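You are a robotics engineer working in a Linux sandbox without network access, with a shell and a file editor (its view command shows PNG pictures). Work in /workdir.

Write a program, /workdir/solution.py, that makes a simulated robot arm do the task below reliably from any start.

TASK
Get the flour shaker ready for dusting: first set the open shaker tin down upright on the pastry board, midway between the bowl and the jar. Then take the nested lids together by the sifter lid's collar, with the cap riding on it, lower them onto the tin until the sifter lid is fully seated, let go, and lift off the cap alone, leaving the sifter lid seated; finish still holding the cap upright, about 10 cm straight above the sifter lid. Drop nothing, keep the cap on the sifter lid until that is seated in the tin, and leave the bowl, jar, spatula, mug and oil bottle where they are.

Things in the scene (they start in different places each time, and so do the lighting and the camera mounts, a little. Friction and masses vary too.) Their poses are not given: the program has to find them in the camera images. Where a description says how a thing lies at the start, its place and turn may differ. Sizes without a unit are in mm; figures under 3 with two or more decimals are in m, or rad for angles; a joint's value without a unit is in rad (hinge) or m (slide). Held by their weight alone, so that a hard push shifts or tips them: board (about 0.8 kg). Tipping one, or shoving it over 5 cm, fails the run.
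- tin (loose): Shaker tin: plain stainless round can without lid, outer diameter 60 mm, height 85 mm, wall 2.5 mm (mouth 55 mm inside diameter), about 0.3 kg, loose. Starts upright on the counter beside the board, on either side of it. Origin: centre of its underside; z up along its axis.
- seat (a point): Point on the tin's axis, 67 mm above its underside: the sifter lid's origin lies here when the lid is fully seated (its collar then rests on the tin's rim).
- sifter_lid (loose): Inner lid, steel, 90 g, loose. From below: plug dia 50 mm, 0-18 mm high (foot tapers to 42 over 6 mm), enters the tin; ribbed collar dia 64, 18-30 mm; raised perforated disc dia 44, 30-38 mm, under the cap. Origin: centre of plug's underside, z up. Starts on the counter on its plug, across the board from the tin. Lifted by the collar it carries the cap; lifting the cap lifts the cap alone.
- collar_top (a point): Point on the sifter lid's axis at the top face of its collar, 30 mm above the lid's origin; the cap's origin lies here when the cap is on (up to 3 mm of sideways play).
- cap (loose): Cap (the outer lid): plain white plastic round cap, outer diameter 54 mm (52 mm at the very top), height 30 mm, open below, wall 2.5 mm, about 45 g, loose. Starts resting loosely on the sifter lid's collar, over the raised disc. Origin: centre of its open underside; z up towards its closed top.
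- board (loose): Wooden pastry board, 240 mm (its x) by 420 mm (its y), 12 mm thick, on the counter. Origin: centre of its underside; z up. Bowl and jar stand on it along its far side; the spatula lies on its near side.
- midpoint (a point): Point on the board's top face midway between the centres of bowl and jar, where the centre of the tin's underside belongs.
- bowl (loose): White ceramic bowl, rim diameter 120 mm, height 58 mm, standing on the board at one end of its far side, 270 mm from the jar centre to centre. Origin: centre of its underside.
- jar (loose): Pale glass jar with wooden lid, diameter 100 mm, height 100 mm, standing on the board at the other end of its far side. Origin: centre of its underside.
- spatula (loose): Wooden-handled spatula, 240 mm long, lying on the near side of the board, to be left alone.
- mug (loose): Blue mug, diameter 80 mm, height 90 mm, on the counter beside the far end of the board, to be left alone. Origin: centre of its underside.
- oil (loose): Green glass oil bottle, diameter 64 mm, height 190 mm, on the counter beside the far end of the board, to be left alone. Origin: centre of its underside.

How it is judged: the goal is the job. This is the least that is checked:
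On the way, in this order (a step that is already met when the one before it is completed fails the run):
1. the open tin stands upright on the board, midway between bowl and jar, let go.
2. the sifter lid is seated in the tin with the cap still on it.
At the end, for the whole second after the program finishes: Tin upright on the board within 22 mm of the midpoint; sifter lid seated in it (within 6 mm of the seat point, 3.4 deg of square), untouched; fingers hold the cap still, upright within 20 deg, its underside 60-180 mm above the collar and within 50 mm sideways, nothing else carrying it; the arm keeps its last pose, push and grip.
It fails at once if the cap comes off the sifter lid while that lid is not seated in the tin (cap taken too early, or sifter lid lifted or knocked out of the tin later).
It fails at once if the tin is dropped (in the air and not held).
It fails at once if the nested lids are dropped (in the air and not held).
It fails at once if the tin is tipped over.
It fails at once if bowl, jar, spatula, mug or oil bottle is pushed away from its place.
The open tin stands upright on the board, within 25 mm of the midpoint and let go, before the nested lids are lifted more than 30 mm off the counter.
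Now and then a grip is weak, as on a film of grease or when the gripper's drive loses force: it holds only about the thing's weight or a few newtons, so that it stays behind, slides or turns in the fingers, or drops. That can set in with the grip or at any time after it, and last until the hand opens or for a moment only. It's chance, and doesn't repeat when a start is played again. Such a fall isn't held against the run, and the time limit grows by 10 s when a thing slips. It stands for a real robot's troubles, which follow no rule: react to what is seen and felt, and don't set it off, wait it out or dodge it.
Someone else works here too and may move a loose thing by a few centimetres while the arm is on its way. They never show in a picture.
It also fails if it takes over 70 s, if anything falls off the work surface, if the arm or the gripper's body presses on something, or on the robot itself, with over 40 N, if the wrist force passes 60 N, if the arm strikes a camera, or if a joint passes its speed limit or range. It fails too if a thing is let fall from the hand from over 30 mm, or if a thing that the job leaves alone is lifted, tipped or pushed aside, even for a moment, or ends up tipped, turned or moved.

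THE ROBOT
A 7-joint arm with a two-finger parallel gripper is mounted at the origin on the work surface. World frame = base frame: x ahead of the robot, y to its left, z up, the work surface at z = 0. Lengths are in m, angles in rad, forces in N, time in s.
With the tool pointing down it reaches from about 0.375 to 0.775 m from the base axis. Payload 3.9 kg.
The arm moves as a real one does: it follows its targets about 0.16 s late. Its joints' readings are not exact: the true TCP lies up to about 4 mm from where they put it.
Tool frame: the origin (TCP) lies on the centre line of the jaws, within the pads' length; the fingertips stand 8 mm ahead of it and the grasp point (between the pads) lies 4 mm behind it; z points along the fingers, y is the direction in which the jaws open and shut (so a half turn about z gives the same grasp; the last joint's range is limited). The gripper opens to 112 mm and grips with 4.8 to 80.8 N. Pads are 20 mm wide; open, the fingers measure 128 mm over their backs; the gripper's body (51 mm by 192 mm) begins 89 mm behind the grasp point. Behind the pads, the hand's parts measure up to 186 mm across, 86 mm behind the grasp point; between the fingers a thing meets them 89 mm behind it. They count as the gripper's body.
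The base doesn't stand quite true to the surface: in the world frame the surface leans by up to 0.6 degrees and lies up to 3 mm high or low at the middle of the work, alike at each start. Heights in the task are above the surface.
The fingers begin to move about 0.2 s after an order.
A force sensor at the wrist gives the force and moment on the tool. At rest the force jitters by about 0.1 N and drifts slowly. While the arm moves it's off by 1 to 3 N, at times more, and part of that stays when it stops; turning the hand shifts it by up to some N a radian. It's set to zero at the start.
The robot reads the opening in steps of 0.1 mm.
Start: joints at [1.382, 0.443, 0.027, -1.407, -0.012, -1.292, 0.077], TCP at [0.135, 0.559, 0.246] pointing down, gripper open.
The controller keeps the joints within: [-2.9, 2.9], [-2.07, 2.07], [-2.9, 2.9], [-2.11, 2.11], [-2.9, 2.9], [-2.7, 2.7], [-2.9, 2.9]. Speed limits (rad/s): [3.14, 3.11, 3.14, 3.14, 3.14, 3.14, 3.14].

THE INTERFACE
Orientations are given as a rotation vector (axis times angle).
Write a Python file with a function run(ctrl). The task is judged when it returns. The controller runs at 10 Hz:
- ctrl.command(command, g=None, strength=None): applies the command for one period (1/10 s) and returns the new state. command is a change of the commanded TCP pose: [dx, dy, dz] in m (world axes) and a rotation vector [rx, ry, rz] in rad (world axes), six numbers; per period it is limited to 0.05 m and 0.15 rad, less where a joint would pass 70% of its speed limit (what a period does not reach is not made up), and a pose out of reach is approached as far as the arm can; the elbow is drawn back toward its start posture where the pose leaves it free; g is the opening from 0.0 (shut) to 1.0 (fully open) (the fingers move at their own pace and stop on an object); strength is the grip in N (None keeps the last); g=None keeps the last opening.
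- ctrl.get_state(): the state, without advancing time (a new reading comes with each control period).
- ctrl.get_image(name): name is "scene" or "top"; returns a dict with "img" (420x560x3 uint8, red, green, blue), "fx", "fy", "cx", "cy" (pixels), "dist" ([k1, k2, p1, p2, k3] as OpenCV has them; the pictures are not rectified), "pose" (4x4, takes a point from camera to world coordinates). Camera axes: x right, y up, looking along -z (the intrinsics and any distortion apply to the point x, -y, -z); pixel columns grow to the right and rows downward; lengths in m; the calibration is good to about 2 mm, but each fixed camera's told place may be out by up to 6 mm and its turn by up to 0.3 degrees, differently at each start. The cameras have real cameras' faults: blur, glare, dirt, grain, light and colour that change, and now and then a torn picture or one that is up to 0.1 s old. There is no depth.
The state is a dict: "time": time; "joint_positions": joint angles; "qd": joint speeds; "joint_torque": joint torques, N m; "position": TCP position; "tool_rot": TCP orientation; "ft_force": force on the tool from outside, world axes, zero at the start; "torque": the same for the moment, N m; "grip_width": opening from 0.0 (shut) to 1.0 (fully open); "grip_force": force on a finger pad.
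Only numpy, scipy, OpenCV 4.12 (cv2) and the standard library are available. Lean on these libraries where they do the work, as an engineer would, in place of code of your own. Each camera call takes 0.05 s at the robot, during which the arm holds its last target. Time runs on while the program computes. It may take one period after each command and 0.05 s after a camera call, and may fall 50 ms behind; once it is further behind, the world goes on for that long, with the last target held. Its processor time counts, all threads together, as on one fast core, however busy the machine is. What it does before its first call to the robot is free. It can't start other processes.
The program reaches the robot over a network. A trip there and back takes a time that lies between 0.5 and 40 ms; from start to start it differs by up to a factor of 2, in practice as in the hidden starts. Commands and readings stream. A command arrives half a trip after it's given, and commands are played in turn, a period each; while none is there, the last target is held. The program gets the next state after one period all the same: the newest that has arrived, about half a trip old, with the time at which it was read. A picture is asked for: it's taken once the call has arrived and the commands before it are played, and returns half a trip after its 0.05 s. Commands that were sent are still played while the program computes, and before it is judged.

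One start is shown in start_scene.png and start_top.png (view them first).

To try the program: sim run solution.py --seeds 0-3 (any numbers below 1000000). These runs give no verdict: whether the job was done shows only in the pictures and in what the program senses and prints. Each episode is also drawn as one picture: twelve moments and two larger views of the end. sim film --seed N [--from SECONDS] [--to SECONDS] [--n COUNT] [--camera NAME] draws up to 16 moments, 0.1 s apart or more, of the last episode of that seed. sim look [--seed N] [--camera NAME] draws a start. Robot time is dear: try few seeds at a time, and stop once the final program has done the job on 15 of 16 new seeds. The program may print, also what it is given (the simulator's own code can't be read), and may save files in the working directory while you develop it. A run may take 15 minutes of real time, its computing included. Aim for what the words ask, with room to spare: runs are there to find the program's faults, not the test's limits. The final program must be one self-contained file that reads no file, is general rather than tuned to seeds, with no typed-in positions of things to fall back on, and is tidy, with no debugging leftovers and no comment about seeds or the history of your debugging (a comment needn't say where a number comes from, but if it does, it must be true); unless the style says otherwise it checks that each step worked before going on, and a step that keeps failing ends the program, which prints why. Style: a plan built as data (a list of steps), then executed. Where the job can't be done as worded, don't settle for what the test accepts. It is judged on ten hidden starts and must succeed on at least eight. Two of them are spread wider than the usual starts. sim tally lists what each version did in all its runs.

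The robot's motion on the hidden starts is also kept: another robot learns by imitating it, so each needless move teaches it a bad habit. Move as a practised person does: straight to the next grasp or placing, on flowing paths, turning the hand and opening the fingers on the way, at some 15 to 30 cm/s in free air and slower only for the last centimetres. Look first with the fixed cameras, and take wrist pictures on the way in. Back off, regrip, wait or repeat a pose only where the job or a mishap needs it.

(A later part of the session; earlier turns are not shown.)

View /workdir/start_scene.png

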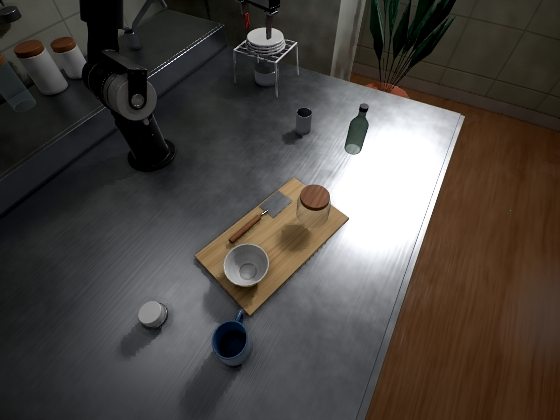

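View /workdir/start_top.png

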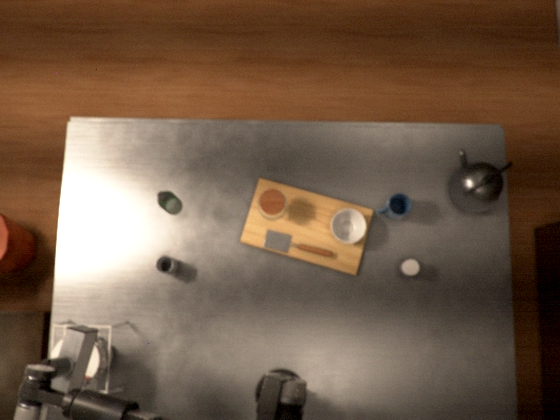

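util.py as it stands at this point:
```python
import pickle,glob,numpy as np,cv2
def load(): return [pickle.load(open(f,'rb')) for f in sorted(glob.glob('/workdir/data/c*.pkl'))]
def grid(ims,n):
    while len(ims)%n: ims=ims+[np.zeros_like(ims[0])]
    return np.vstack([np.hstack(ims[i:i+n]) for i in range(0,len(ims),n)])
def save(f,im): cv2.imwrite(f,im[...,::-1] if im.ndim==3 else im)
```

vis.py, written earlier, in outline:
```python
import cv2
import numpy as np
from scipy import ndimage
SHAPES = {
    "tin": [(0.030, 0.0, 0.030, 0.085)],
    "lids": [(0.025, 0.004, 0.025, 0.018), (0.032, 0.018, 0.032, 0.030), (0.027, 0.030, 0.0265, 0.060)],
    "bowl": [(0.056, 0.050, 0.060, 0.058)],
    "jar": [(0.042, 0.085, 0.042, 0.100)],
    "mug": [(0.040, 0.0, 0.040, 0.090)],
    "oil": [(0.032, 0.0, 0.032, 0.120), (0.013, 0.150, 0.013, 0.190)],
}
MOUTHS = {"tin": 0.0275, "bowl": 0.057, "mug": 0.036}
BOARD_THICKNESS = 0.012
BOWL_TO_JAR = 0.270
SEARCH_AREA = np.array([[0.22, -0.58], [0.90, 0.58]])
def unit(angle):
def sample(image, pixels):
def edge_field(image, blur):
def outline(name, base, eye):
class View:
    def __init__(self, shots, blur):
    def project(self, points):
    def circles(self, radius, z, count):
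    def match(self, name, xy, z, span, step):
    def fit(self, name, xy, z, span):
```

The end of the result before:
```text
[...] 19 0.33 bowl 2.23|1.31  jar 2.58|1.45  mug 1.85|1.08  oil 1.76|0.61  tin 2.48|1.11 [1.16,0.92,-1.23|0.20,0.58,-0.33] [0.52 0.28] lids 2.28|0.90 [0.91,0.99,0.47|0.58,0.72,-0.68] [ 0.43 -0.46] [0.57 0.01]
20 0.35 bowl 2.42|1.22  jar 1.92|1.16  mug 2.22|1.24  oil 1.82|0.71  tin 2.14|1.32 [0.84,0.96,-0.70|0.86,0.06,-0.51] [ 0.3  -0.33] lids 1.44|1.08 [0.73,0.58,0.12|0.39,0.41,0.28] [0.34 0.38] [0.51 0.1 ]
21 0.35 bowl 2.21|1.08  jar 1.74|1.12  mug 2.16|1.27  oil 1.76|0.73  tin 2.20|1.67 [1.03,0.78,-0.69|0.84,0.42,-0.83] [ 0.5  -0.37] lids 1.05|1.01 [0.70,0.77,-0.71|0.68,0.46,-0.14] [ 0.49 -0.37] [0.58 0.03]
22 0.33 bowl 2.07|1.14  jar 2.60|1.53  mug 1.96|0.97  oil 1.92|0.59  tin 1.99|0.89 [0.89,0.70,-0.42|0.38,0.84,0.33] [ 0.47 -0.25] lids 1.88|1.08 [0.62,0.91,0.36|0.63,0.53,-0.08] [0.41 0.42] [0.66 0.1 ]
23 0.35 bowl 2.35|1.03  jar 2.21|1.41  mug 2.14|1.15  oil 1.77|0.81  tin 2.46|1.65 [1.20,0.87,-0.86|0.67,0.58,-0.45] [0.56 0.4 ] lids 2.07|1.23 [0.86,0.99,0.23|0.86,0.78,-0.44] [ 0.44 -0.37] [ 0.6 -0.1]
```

```bash
cd /workdir; cat > t4.py <<'E'
from util import *; from vis import *
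D=load(); ims=[];ims2=[];ims3=[]
for i,p in [(4,(.43,.44)),(14,(.52,.42)),(20,(.34,.38)),(21,(.47,.42)),(22,(.41,.42)),(0,(.35,.41)),(5,(.54,.32)),(9,(.43,-.4))]:
    d=D[i];S,T=View(d['scene'][:3],0.7),View(d['top'][:3],1.0)
    p,s=S.fit('lids',np.array(p),0,.05); print(i,p,s,[round(View(d['scene'][:3],b).fit('lids',p,0,.004)[1],2) for b in(.3,.5,.7,1)])
    for V,L in((S,ims),(T,ims2)):
        U=V.project(outline('lids',np.r_[p,0],V.eye)[0]); x,y=U.mean(0).astype(int)-18
        im=cv2.resize(V.image[y:y+36,x:x+36].astype(np.uint8),None,fx=6,fy=6,interpolation=2)
        if V is S: ims3.append(im.copy())
        for u in U: cv2.circle(im,tuple(np.round((u-[x,y]+.5)*6-.5).astype(int)),1,(255,0,0))
        L.append(im)
save('pics/z.png',grid(ims3+ims+ims2,8))
E
OMP_NUM_THREADS=1 python3 t4.py
```

View /workdir/pics/z.png

```text
4 [0.4284 0.4388] 0.6144640445709229 [0.71, 0.67, 0.61, 0.53]
14 [0.5188 0.4224] 0.7011269330978394 [0.78, 0.76, 0.7, 0.59]
20 [0.34   0.3792] 0.7348363995552063 [0.8, 0.78, 0.73, 0.65]
21 [0.4684 0.4368] 0.745816707611084 [0.68, 0.72, 0.75, 0.78]
22 [0.4072 0.4244] 0.6174069046974182 [0.69, 0.66, 0.62, 0.54]
0 [0.3532 0.4144] 0.8050951957702637 [0.79, 0.8, 0.81, 0.79]
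5 [0.5412 0.3208] 0.863939106464386 [0.89, 0.89, 0.86, 0.8]
9 [ 0.4348 -0.4012] 0.892200231552124 [0.97, 0.94, 0.89, 0.82]
```

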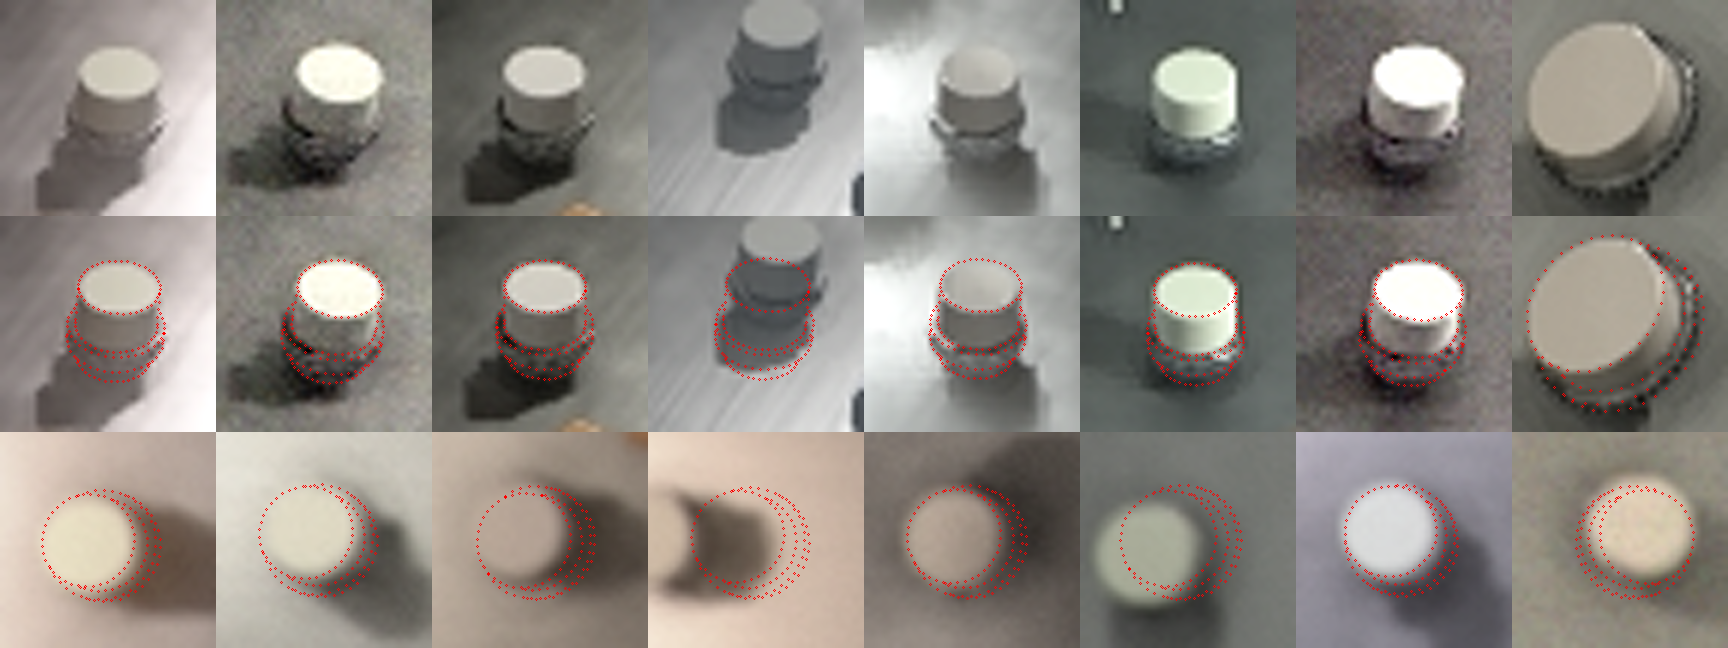

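```bash
cd /workdir; cat > probe.py <<'E'
import numpy as np,pickle
from scipy.spatial.transform import Rotation as R
np.set_printoptions(precision=4,suppress=True,linewidth=200)
def run(ctrl):
    s=ctrl.get_state(); cmd=s['position'].copy(); pics=[]
    def step(d,g=None,st=None,rz=0,log=True):
        nonlocal cmd
        cmd=cmd+d; s=ctrl.command(np.r_[d,0,0,rz],g,st)
        if log: print('%.2f'%s['time'],(cmd*1e3).round(1),((s['position']-cmd)*1e3).round(1),s['ft_force'].round(1),s['torque'].round(2),'%.1f %.1f'%(s['grip_width']*112,s['grip_force']))
        return s
    def go(p,n,g=None,rz=0,log=True):
        a=cmd.copy(); u=np.linspace(0,1,n+1); w=u**3*(10-15*u+6*u*u)
        for k in range(n): step((np.array(p)-a)*(w[k+1]-w[k]),g,rz=rz*(w[k+1]-w[k]),log=log)
    go([.43,-.33,.2],40,rz=-1.9,log=False)
    for i in range(5): s=step(np.zeros(3))
    print(s['joint_positions'],R.from_rotvec(s['tool_rot']).as_matrix())
    go([.43,-.33,.12],8,log=False)
    for i in range(3): step(np.zeros(3))
    pics+=[ctrl.get_image('scene'),ctrl.get_image('top')]
    go([.43,-.33,.064],8)
    for i in range(12): step(np.zeros(3),0,30)
    pics+=[ctrl.get_image('scene'),ctrl.get_image('top')]
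    go([.43,-.33,.1],6)
    for i in range(4): step(np.zeros(3))
    go([.43,-.33,.072],6)
    for i in range(20):
        s=step(np.array([0,0,-.0015]))
        if s['ft_force'][2]>4: break
    for i in range(5): step(np.zeros(3))
    for i in range(8): step(np.zeros(3),1)
    pickle.dump(pics,open('data/probe.pkl','wb'))
E
sim run probe.py --seeds 5 --film; ls pics
```

```text
seed 5: ran (13.1 s)
  peaks (forces smoothed over 0.04 s; joint_speed as a share of its limit): {'wrist_N': 4.86, 'joint_speed': 0.41}
  printed:
    4.08 [ 430. -330.  200.] [-0.6  1.1 -0.9] [ 1.4 -0.7  0.2] [-0.05 -0.06 -0.04] 111.9 0.0
    4.18 [ 430. -330.  200.] [-0.1  0.8 -2.2] [ 1.  -0.7 -0.4] [-0.05 -0.05 -0.03] 111.9 0.0
    4.28 [ 430. -330.  200.] [ 0.8  0.4 -0.7] [ 1.2 -0.8  0.5] [-0.09 -0.07 -0.04] 111.9 0.0
    4.38 [ 430. -330.  200.] [0.8 0.3 0.4] [ 1.1 -0.9  0.5] [-0.06 -0.04 -0.04] 111.9 0.0
    4.48 [ 430. -330.  200.] [0.5 0.3 0.7] [ 0.8 -0.4  0.1] [-0.04 -0.05 -0.04] 111.9 0.0
    [-0.299   0.5306 -0.4308 -1.4849  0.2306 -1.1776 -0.1997] [[ 0.8437 -0.5367 -0.0011]
     [-0.5367 -0.8437  0.0006]
     [-0.0012  0.0001 -1.    ]]
    5.38 [ 430. -330.  120.] [0.5 0.3 6.4] [ 1.  -0.1 -1.3] [-0.06 -0.05 -0.04] 111.9 0.0
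    5.48 [ 430. -330.  120.] [0.4 0.2 3. ] [ 1.1 -0.9 -0.7] [-0.08 -0.05 -0.04] 111.9 0.0
    5.58 [ 430. -330.  120.] [0.2 0.2 1.3] [ 1.6 -0.7 -0.4] [-0.09 -0.06 -0.05] 111.9 0.0
    5.88 [ 430.  -330.   119.1] [-0.4  0.5 -0.6] [ 0.8 -1.1  0.4] [-0.06 -0.06 -0.04] 111.9 0.0
    5.97 [ 430.  -330.   114.2] [-0.6  0.4  3.7] [ 0.9 -0.7  0.2] [-0.05 -0.06 -0.04] 111.9 0.0
    6.08 [ 430.  -330.   104.6] [-0.2  0.4 11.9] [ 1.2 -1.1  0.9] [-0.05 -0.07 -0.05] 111.9 0.0
    6.17 [ 430. -330.   92.] [ 0.7  0.2 21.2] [ 1.3 -1.3  0.3] [-0.05 -0.04 -0.03] 111.9 0.0
    6.28 [ 430.  -330.    79.4] [ 1.6 -0.4 27.3] [0.1 0.5 0.5] [-0.06 -0.05 -0.04] 111.9 0.0
    6.38 [ 430.  -330.    69.8] [ 1.3 -0.3 24.6] [ 1.  -0.1 -0. ] [-0.05 -0.04 -0.04] 111.9 0.0
    6.47 [ 430.  -330.    64.9] [ 0.6  0.2 16.5] [ 1.2 -1.5 -1.2] [-0.04 -0.06 -0.04] 111.9 0.0
    6.58 [ 430. -330.   64.] [0.  0.5 7.7] [ 1.4 -1.3 -0.6] [-0.05 -0.05 -0.04] 111.9 0.0
    6.67 [ 430. -330.   64.] [-0.2  0.5  2.7] [ 1.5 -0.8  0. ] [-0.06 -0.06 -0.05] 111.9 0.0
    6.78 [ 430. -330.   64.] [-0.   0.3  1.1] [ 0.5 -1.  -0.2] [-0.05 -0.07 -0.04] 111.9 0.0
    6.88 [ 430. -330.   64.] [-0.1  0.4  0.2] [ 1.1 -0.3 -0.2] [-0.06 -0.05 -0.03] 108.5 0.0
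    6.97 [ 430. -330.   64.] [-0.3  0.5 -0.7] [ 1.  -0.5 -0.3] [-0.05 -0.05 -0.04] 97.5 0.0
    7.08 [ 430. -330.   64.] [-0.6  0.7 -1.5] [ 0.5 -0.8 -0.1] [-0.06 -0.06 -0.03] 85.1 0.0
    7.17 [ 430. -330.   64.] [-0.9  0.8 -2.2] [ 0.4 -0.6 -0.2] [-0.07 -0.06 -0.03] 72.6 0.0
    7.28 [ 430. -330.   64.] [-0.7  1.  -1.8] [ 1.2 -0.4 -0.7] [-0.24  0.05 -0.05] 60.2 2.3
    7.38 [ 430. -330.   64.] [-0.5  0.8 -1. ] [ 1.1 -0.9 -2.7] [-0.07 -0.04 -0.03] 59.4 29.5
    7.47 [ 430. -330.   64.] [-0.4  0.5 -0.3] [ 0.7 -1.9 -2. ] [-0.38 -0.1   0.06] 58.2 29.8
    7.58 [ 430. -330.   64.] [0.1 0.3 0.2] [ 0.9 -0.7 -2.7] [-0.05 -0.04 -0.03] 58.0 30.0
    7.67 [ 430. -330.   64.] [0.  0.4 0.4] [ 0.9 -0.6 -2.8] [-0.04 -0.03 -0.04] 58.0 30.0
    7.78 [ 430. -330.   64.] [-0.1  0.5  0.5] [ 0.8 -0.7 -2.6] [-0.05 -0.02 -0.03] 58.0 30.0
    8.06 [ 430.  -330.    65.3] [ 0.1  0.3 -0.6] [ 0.9 -0.4 -2.7] [-0.05 -0.02 -0.03] 58.0 30.0
    8.16 [ 430.  -330.    71.6] [ 0.3  0.1 -6.5] [ 0.7 -0.7 -2.9] [-0.02 -0.02 -0.03] 58.0 30.0
    8.26 [ 430. -330.   82.] [  0.7  -0.2 -14.7] [ 2.2 -0.4 -3.2] [-0.12 -0.13 -0.03] 58.0 30.0
    8.36 [ 430.  -330.    92.4] [ -1.9   1.6 -19.7] [ 1.2  0.  -3.3] [ 0.01  0.03 -0.04] 58.0 30.0
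    8.46 [ 430.  -330.    98.7] [ -1.6   1.3 -16.1] [ 1.5  0.1 -3.2] [-0.03 -0.02 -0.04] 58.0 30.0
    8.56 [ 430. -330.  100.] [-0.3  0.5 -7.6] [ 2.2  0.9 -2.5] [-0.04 -0.06 -0.05] 58.0 30.0
    8.66 [ 430. -330.  100.] [ 0.2  0.2 -1.8] [ 1.3 -0.6 -2.1] [-0.03 -0.03 -0.03] 58.0 30.0
    8.76 [ 430. -330.  100.] [0.1 0.3 0.1] [ 1.4 -0.8 -2.1] [-0.04 -0.02 -0.03] 58.0 30.0
    8.86 [ 430. -330.  100.] [0.  0.4 0.3] [ 0.7 -0.7 -2.6] [-0.04 -0.02 -0.03] 58.0 30.0
    8.96 [ 430. -330.  100.] [0.2 0.3 0.4] [ 0.7 -0.6 -2.3] [-0.05 -0.03 -0.04] 58.0 30.0
    9.06 [ 430. -330.   99.] [0.5 0.1 1.6] [ 0.7 -0.7 -2.5] [-0.04 -0.02 -0.02] 58.0 30.0
    9.16 [ 430.  -330.    94.1] [ 0.7 -0.1  6.6] [ 0.8 -0.5 -2.1] [-0.03 -0.03 -0.03] 58.0 30.0
    9.26 [ 430. -330.   86.] [ 1.2 -0.2 14.4] [ 0.7 -0.6 -1.9] [ 0.01 -0.01 -0.03] 58.0 30.0
    9.36 [ 430.  -330.    77.9] [ 2.4 -1.  20. ] [ 1.5 -0.2 -1. ] [-0.04 -0.04 -0.04] 58.0 30.0
    9.46 [ 430. -330.   73.] [ 1.9 -0.7 17.2] [ 0.7  0.1 -2.8] [-0.04 -0.02 -0.03] 58.0 30.0
    9.56 [ 430. -330.   72.] [ 0.9 -0.   9.3] [ 1.4 -0.8 -2.7] [-0.03 -0.01 -0.03] 58.0 30.0
    9.66 [ 430.  -330.    70.5] [0.2 0.3 5.1] [ 1.1 -1.2 -2.2] [-0.02 -0.03 -0.05] 58.0 30.0
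    9.76 [ 430. -330.   69.] [0.2 0.3 4.1] [ 1.3 -0.7 -2.1] [-0.04 -0.04 -0.04] 58.0 30.0
    9.86 [ 430.  -330.    67.5] [0.3 0.2 3.9] [ 1.1 -0.6 -2.2] [-0.03 -0.03 -0.04] 58.0 30.0
    9.96 [ 430. -330.   66.] [0.3 0.2 3.8] [ 0.7 -0.4 -2.7] [-0.04 -0.04 -0.04] 58.0 30.0
    10.06 [ 430.  -330.    64.5] [0.2 0.3 3.7] [ 1.2 -1.1 -2.4] [-0.04 -0.04 -0.05] 58.0 30.0
    10.16 [ 430. -330.   63.] [0.2 0.3 3.6] [ 0.9 -0.6 -2.5] [-0.04 -0.04 -0.05] 58.0 30.0
    10.26 [ 430.  -330.    61.5] [0.2 0.3 3.5] [ 1.  -1.2 -2.9] [-0.04 -0.04 -0.04] 58.0 30.0
    10.36 [ 430. -330.   60.] [0.1 0.3 3.5] [ 0.8 -0.6 -2.5] [-0.05 -0.04 -0.05] 58.0 30.0
    10.46 [ 430.  -330.    58.5] [0.2 0.2 3.8] [0.2 0.9 4.9] [ 0.2   0.05 -0.01] 58.0 30.0
    10.56 [ 430.  -330.    58.5] [0.5 0.  2.7] [0.2 0.3 4.9] [ 0.15  0.03 -0.01] 58.0 30.0
    10.66 [ 430.  -330.    58.5] [ 0.5 -0.   1.6] [0.7 0.  4.6] [ 0.08 -0.04 -0.01] 58.0 30.0
    10.76 [ 430.  -330.    58.5] [0.5 0.  1.1] [ 1.2 -0.1  4.9] [ 0.03 -0.07 -0.02] 58.0 30.0
    10.86 [ 430.  -330.    58.5] [0.4 0.1 0.9] [ 1.1 -0.2  4.9] [ 0.01 -0.1  -0.02] 58.0 30.0
    10.96 [ 430.  -330.    58.5] [0.4 0.1 0.7] [ 1.2 -0.4  5.2] [-0.03 -0.16 -0.02] 58.0 30.0
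    11.06 [ 430.  -330.    58.5] [0.3 0.2 0.5] [ 1.6 -0.7  5.1] [-0.06 -0.17 -0.02] 58.0 30.0
    11.16 [ 430.  -330.    58.5] [0.2 0.2 0.3] [ 1.7 -0.7  4.9] [-0.09 -0.19 -0.02] 58.0 30.0
    11.26 [ 430.  -330.    58.5] [-0.2  0.6 -0. ] [ 0.9 -0.4  0.2] [-0.05 -0.07 -0.04] 61.6 0.0
    11.36 [ 430.  -330.    58.5] [-0.4  0.7 -0.3] [ 1.1 -0.6 -0. ] [-0.06 -0.07 -0.05] 72.6 0.0
    11.46 [ 430.  -330.    58.5] [-0.4  0.7 -0.4] [ 1.  -0.6  0. ] [-0.05 -0.07 -0.04] 84.8 0.0
    11.56 [ 430.  -330.    58.5] [-0.3  0.6 -0.4] [ 1.  -0.6 -0. ] [-0.05 -0.06 -0.04] 97.3 0.0
    11.66 [ 430.  -330.    58.5] [-0.2  0.6 -0.5] [ 1.  -0.6  0.2] [-0.05 -0.06 -0.04] 108.8 0.0
    11.76 [ 430.  -330.    58.5] [-0.2  0.5 -0.5] [ 0.9 -0.6 -0. ] [-0.05 -0.05 -0.04] 111.7 0.0
seed 5 drawn, picture: /workdir/pics/film_25_5.png
1 run
film_25_5.png
look_1.png
scene0.png
scene1.png
top0.png
top1.png
z.png
```

View /workdir/pics/film_25_5.png

```bash
cd /workdir; python3 -c "
from util import *
P=pickle.load(open('data/probe.pkl','rb'))
save('pics/z.png',grid([cv2.resize(p['img'],None,fx=1.6,fy=1.6,interpolation=2) for p in P],2))"
```

View /workdir/pics/z.png

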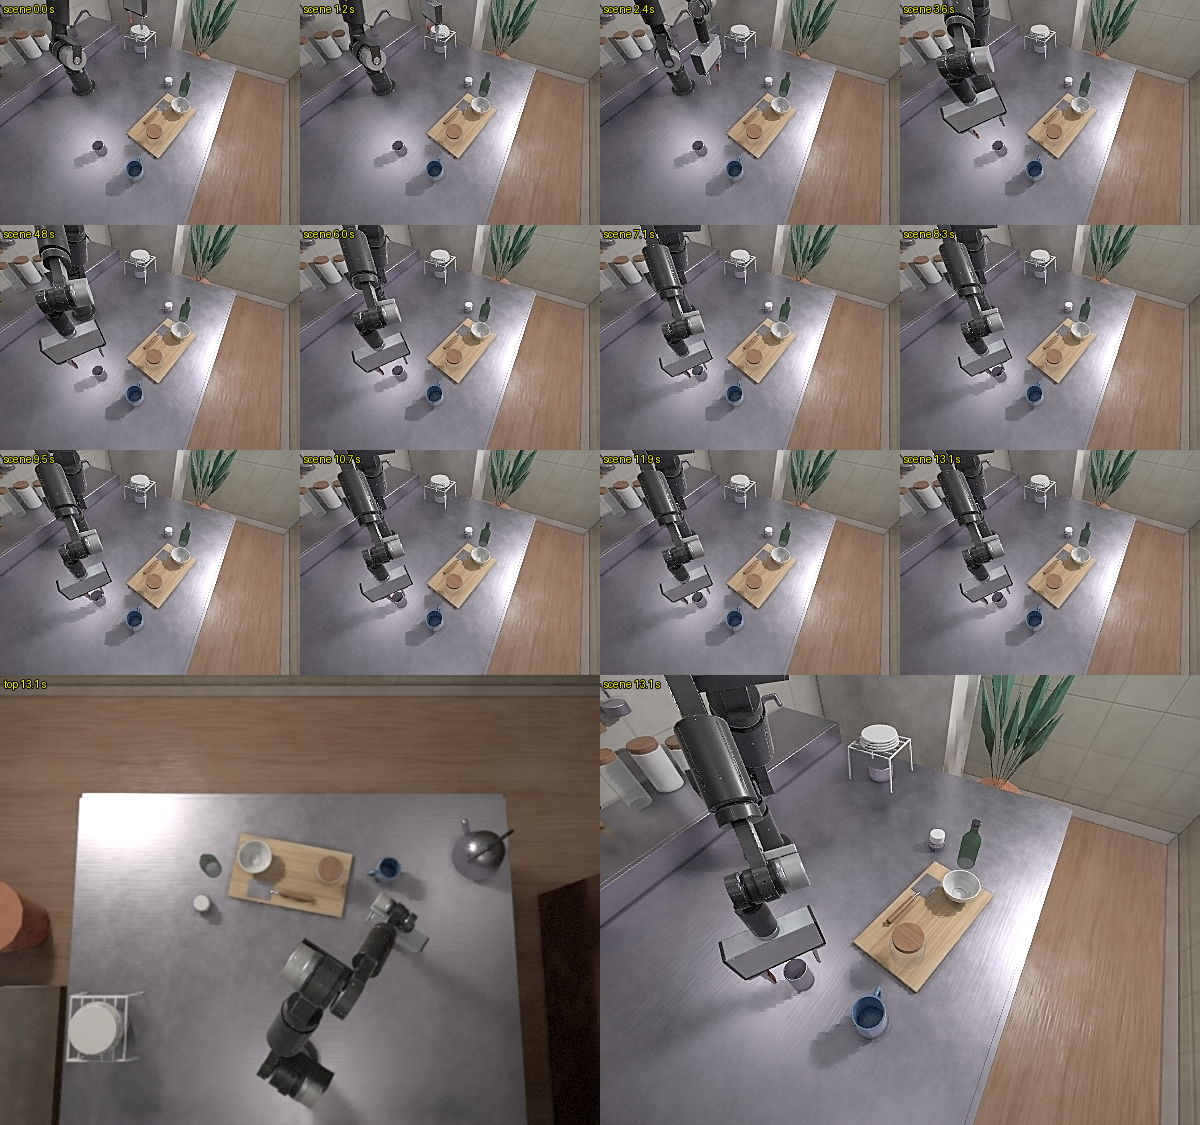

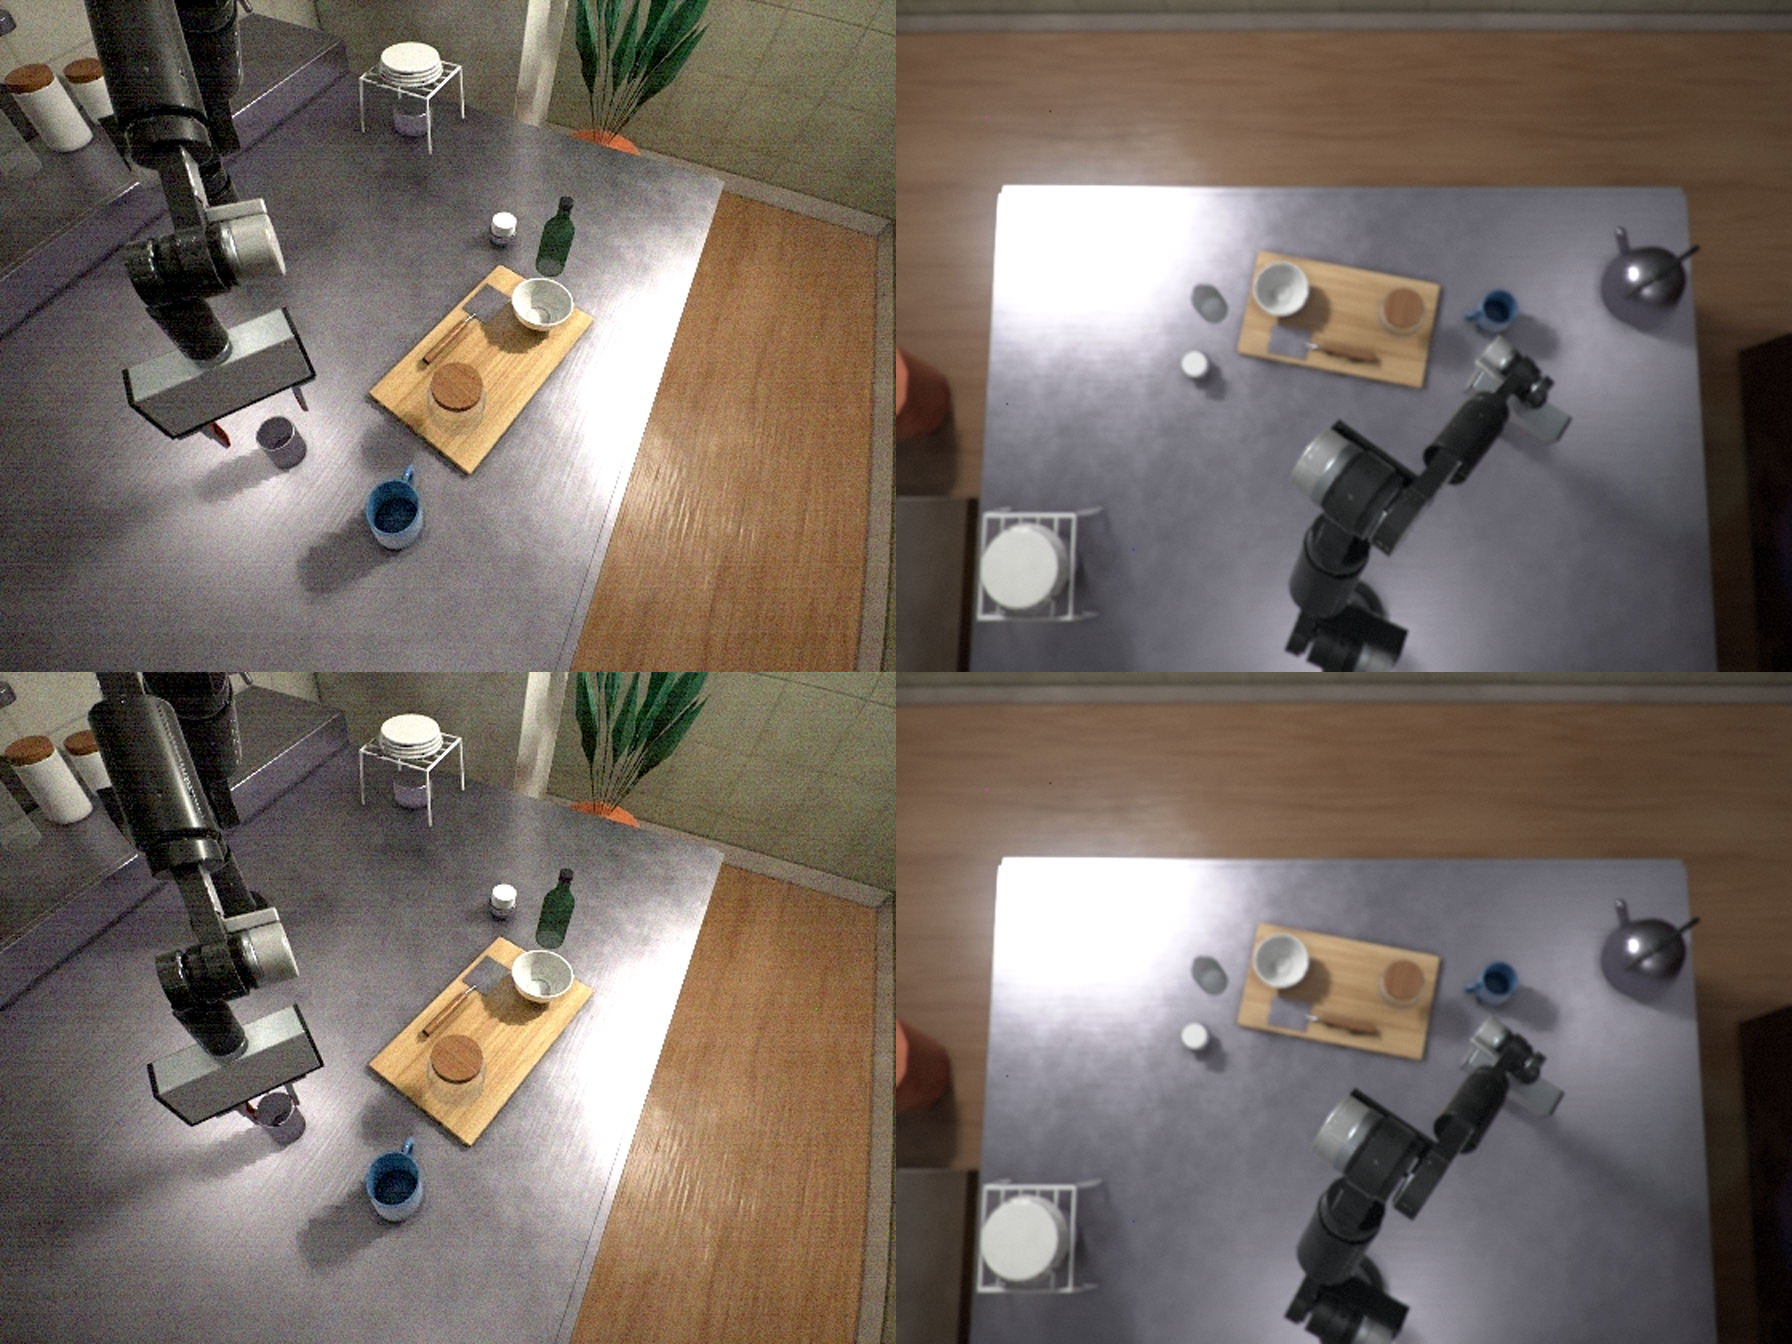

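```bash
cd /workdir; cat > probe2.tpl <<'E'
import numpy as np,pickle,time
np.set_printoptions(precision=4,suppress=True,linewidth=200)
def run(ctrl):
    s=ctrl.get_state(); cmd=s['position'].copy(); pics=[]; yaw=-.237
    def step(d,g=None,rz=0):
        nonlocal cmd
        cmd=cmd+d; return ctrl.command(np.r_[d,0,0,rz],g,30)
    def go(p,y=None):
        nonlocal yaw
        rz=0 if y is None else y-yaw; yaw+=rz
        a=cmd.copy(); n=int(max(np.linalg.norm(p-a)/.02,abs(rz)/.07))+5; u=np.linspace(0,1,n+1); w=u**3*(10-15*u+6*u*u)
        for k in range(n): step((np.array(p)-a)*(w[k+1]-w[k]),.3,rz=rz*(w[k+1]-w[k]))
    for k,(x,y,z,yw) in enumerate(PTS):
        go(np.r_[x,y,.23],yw); go(np.r_[x,y,z+.02])
        for i in range(4): s=step(np.zeros(3))
        pics.append((ctrl.get_image('scene'),s)); f0=s['ft_force'][2]; L=[]
        for i in range(30):
            s=step(np.array([0,0,-.001])); L.append((s['position'][2]*1e3-8-z*1e3,s['ft_force'][2]-f0))
            if s['ft_force'][2]-f0>4: break
        for i in range(2): s=step(np.zeros(3)); L.append((s['position'][2]*1e3-8-z*1e3,s['ft_force'][2]-f0))
        print(x,y,np.round(L[-5:],1).tolist())
        go(np.r_[x,y,.23])
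    pickle.dump(pics,open('data/h%d.pkl'%time.time_ns(),'wb'))
E
(cat probe2.tpl; echo "PTS=[(.42,.47,0,.3),(.39,0,0,0),(.68,0,.012,-.1),(.48,-.48,0,-1.9)]")>p.py; sim run p.py --seeds 5
(cat probe2.tpl; echo "PTS=[(.33,.3,0,.3),(.51,.1,.012,.3),(.3,-.3,0,-1.5),(.55,-.5,0,-1.7)]")>p.py; sim run p.py --seeds 0
(cat probe2.tpl; echo "PTS=[(.55,.48,0,.3),(.39,0,0,0),(.66,-.02,.012,-.1),(.52,-.4,0,-1.9)]")>p.py; sim run p.py --seeds 2
```

```text
seed 5: ran (32.51 s)
  peaks (forces smoothed over 0.04 s; joint_speed as a share of its limit): {'wrist_N': 42.7, 'joint_speed': 0.31}
  printed:
    0.42 0.47 [[-1.5, -0.1], [-2.5, -0.2], [-3.2, 11.0], [-3.2, 11.1], [-3.3, 17.5]]
    0.39 0 [[-0.4, -0.1], [-1.4, 0.0], [-2.4, 19.1], [-2.5, 32.6], [-2.5, 39.5]]
    0.68 0 [[2.8, 0.0], [1.1, 0.2], [0.2, 11.5], [0.1, 17.9], [0.1, 25.8]]
    0.48 -0.48 [[2.0, -0.0], [0.7, -0.1], [-0.4, 4.5], [-0.5, 13.9], [-0.5, 24.2]]
seed 5 drawn, picture: /workdir/pics/film_26_5.png
1 run
seed 0: ran (33.36 s)
  peaks (forces smoothed over 0.04 s; joint_speed as a share of its limit): {'wrist_N': 42.85, 'joint_speed': 0.32}
  printed:
    0.33 0.3 [[-2.6, -0.0], [-3.6, 0.5], [-3.7, 23.0], [-3.8, 39.5], [-3.8, 41.6]]
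    0.51 0.1 [[-12.5, 0.2], [-13.5, 2.3], [-13.6, 17.3], [-13.7, 25.3], [-13.7, 31.4]]
    0.3 -0.3 [[-0.6, -0.1], [-1.6, 0.2], [-2.5, 13.9], [-2.5, 25.9], [-2.5, 29.2]]
    0.55 -0.5 [[1.4, 0.1], [0.4, 0.5], [0.3, 8.5], [0.2, 14.6], [0.2, 19.1]]
seed 0 drawn, picture: /workdir/pics/film_27_0.png
1 run
seed 2: ran (33.02 s)
  peaks (forces smoothed over 0.04 s; joint_speed as a share of its limit): {'wrist_N': 46.45, 'joint_speed': 0.26}; upsets: ['tin was moved 19 mm at 7.2 s']
  printed:
    0.55 0.48 [[-0.6, 0.1], [-1.6, -0.1], [-2.1, 6.9], [-2.1, 7.8], [-2.2, 13.4]]
    0.39 0 [[-0.6, -0.5], [-1.6, 0.2], [-2.4, 24.8], [-2.5, 33.8], [-2.5, 38.5]]
    0.66 -0.02 [[2.7, 0.2], [1.0, 0.4], [0.0, 13.0], [-0.0, 19.1], [-0.1, 27.7]]
    0.52 -0.4 [[1.7, -0.2], [0.5, -0.4], [-0.3, 9.5], [-0.4, 18.6], [-0.4, 28.5]]
seed 2 drawn, picture: /workdir/pics/film_28_2.png
1 run
```

```bash
cd /workdir; cat > t5.py <<'E'
from util import *; from vis import *
from scipy.spatial.transform import Rotation as R
H=sum([pickle.load(open(f,'rb')) for f in sorted(glob.glob('data/h*.pkl'))],[])
ims=[]
for sh,s in H:
    V=View([sh],.6); M=R.from_rotvec(s['tool_rot']).as_matrix()
    P=np.array([[x,y,z] for x in(-.0255,.0255) for y in(-.096,.096) for z in(-.093,-.16)]+[[0,0,.008],[0,0,-.1]])@M.T+s['position']
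    U=V.project(P); x,y=U[-1].astype(int)-[70,65]; y=max(y,0)
    im=cv2.resize(V.image[y:y+130,x:x+140].astype(np.uint8),None,fx=3,fy=3,interpolation=2)
    for u in U[:-1]: cv2.circle(im,tuple(np.round((u-[x,y]+.5)*3-.5).astype(int)),2,(0,255,0))
    ims.append(im)
save('pics/z.png',grid(ims,4))
E
python3 t5.py
```

View /workdir/pics/z.png

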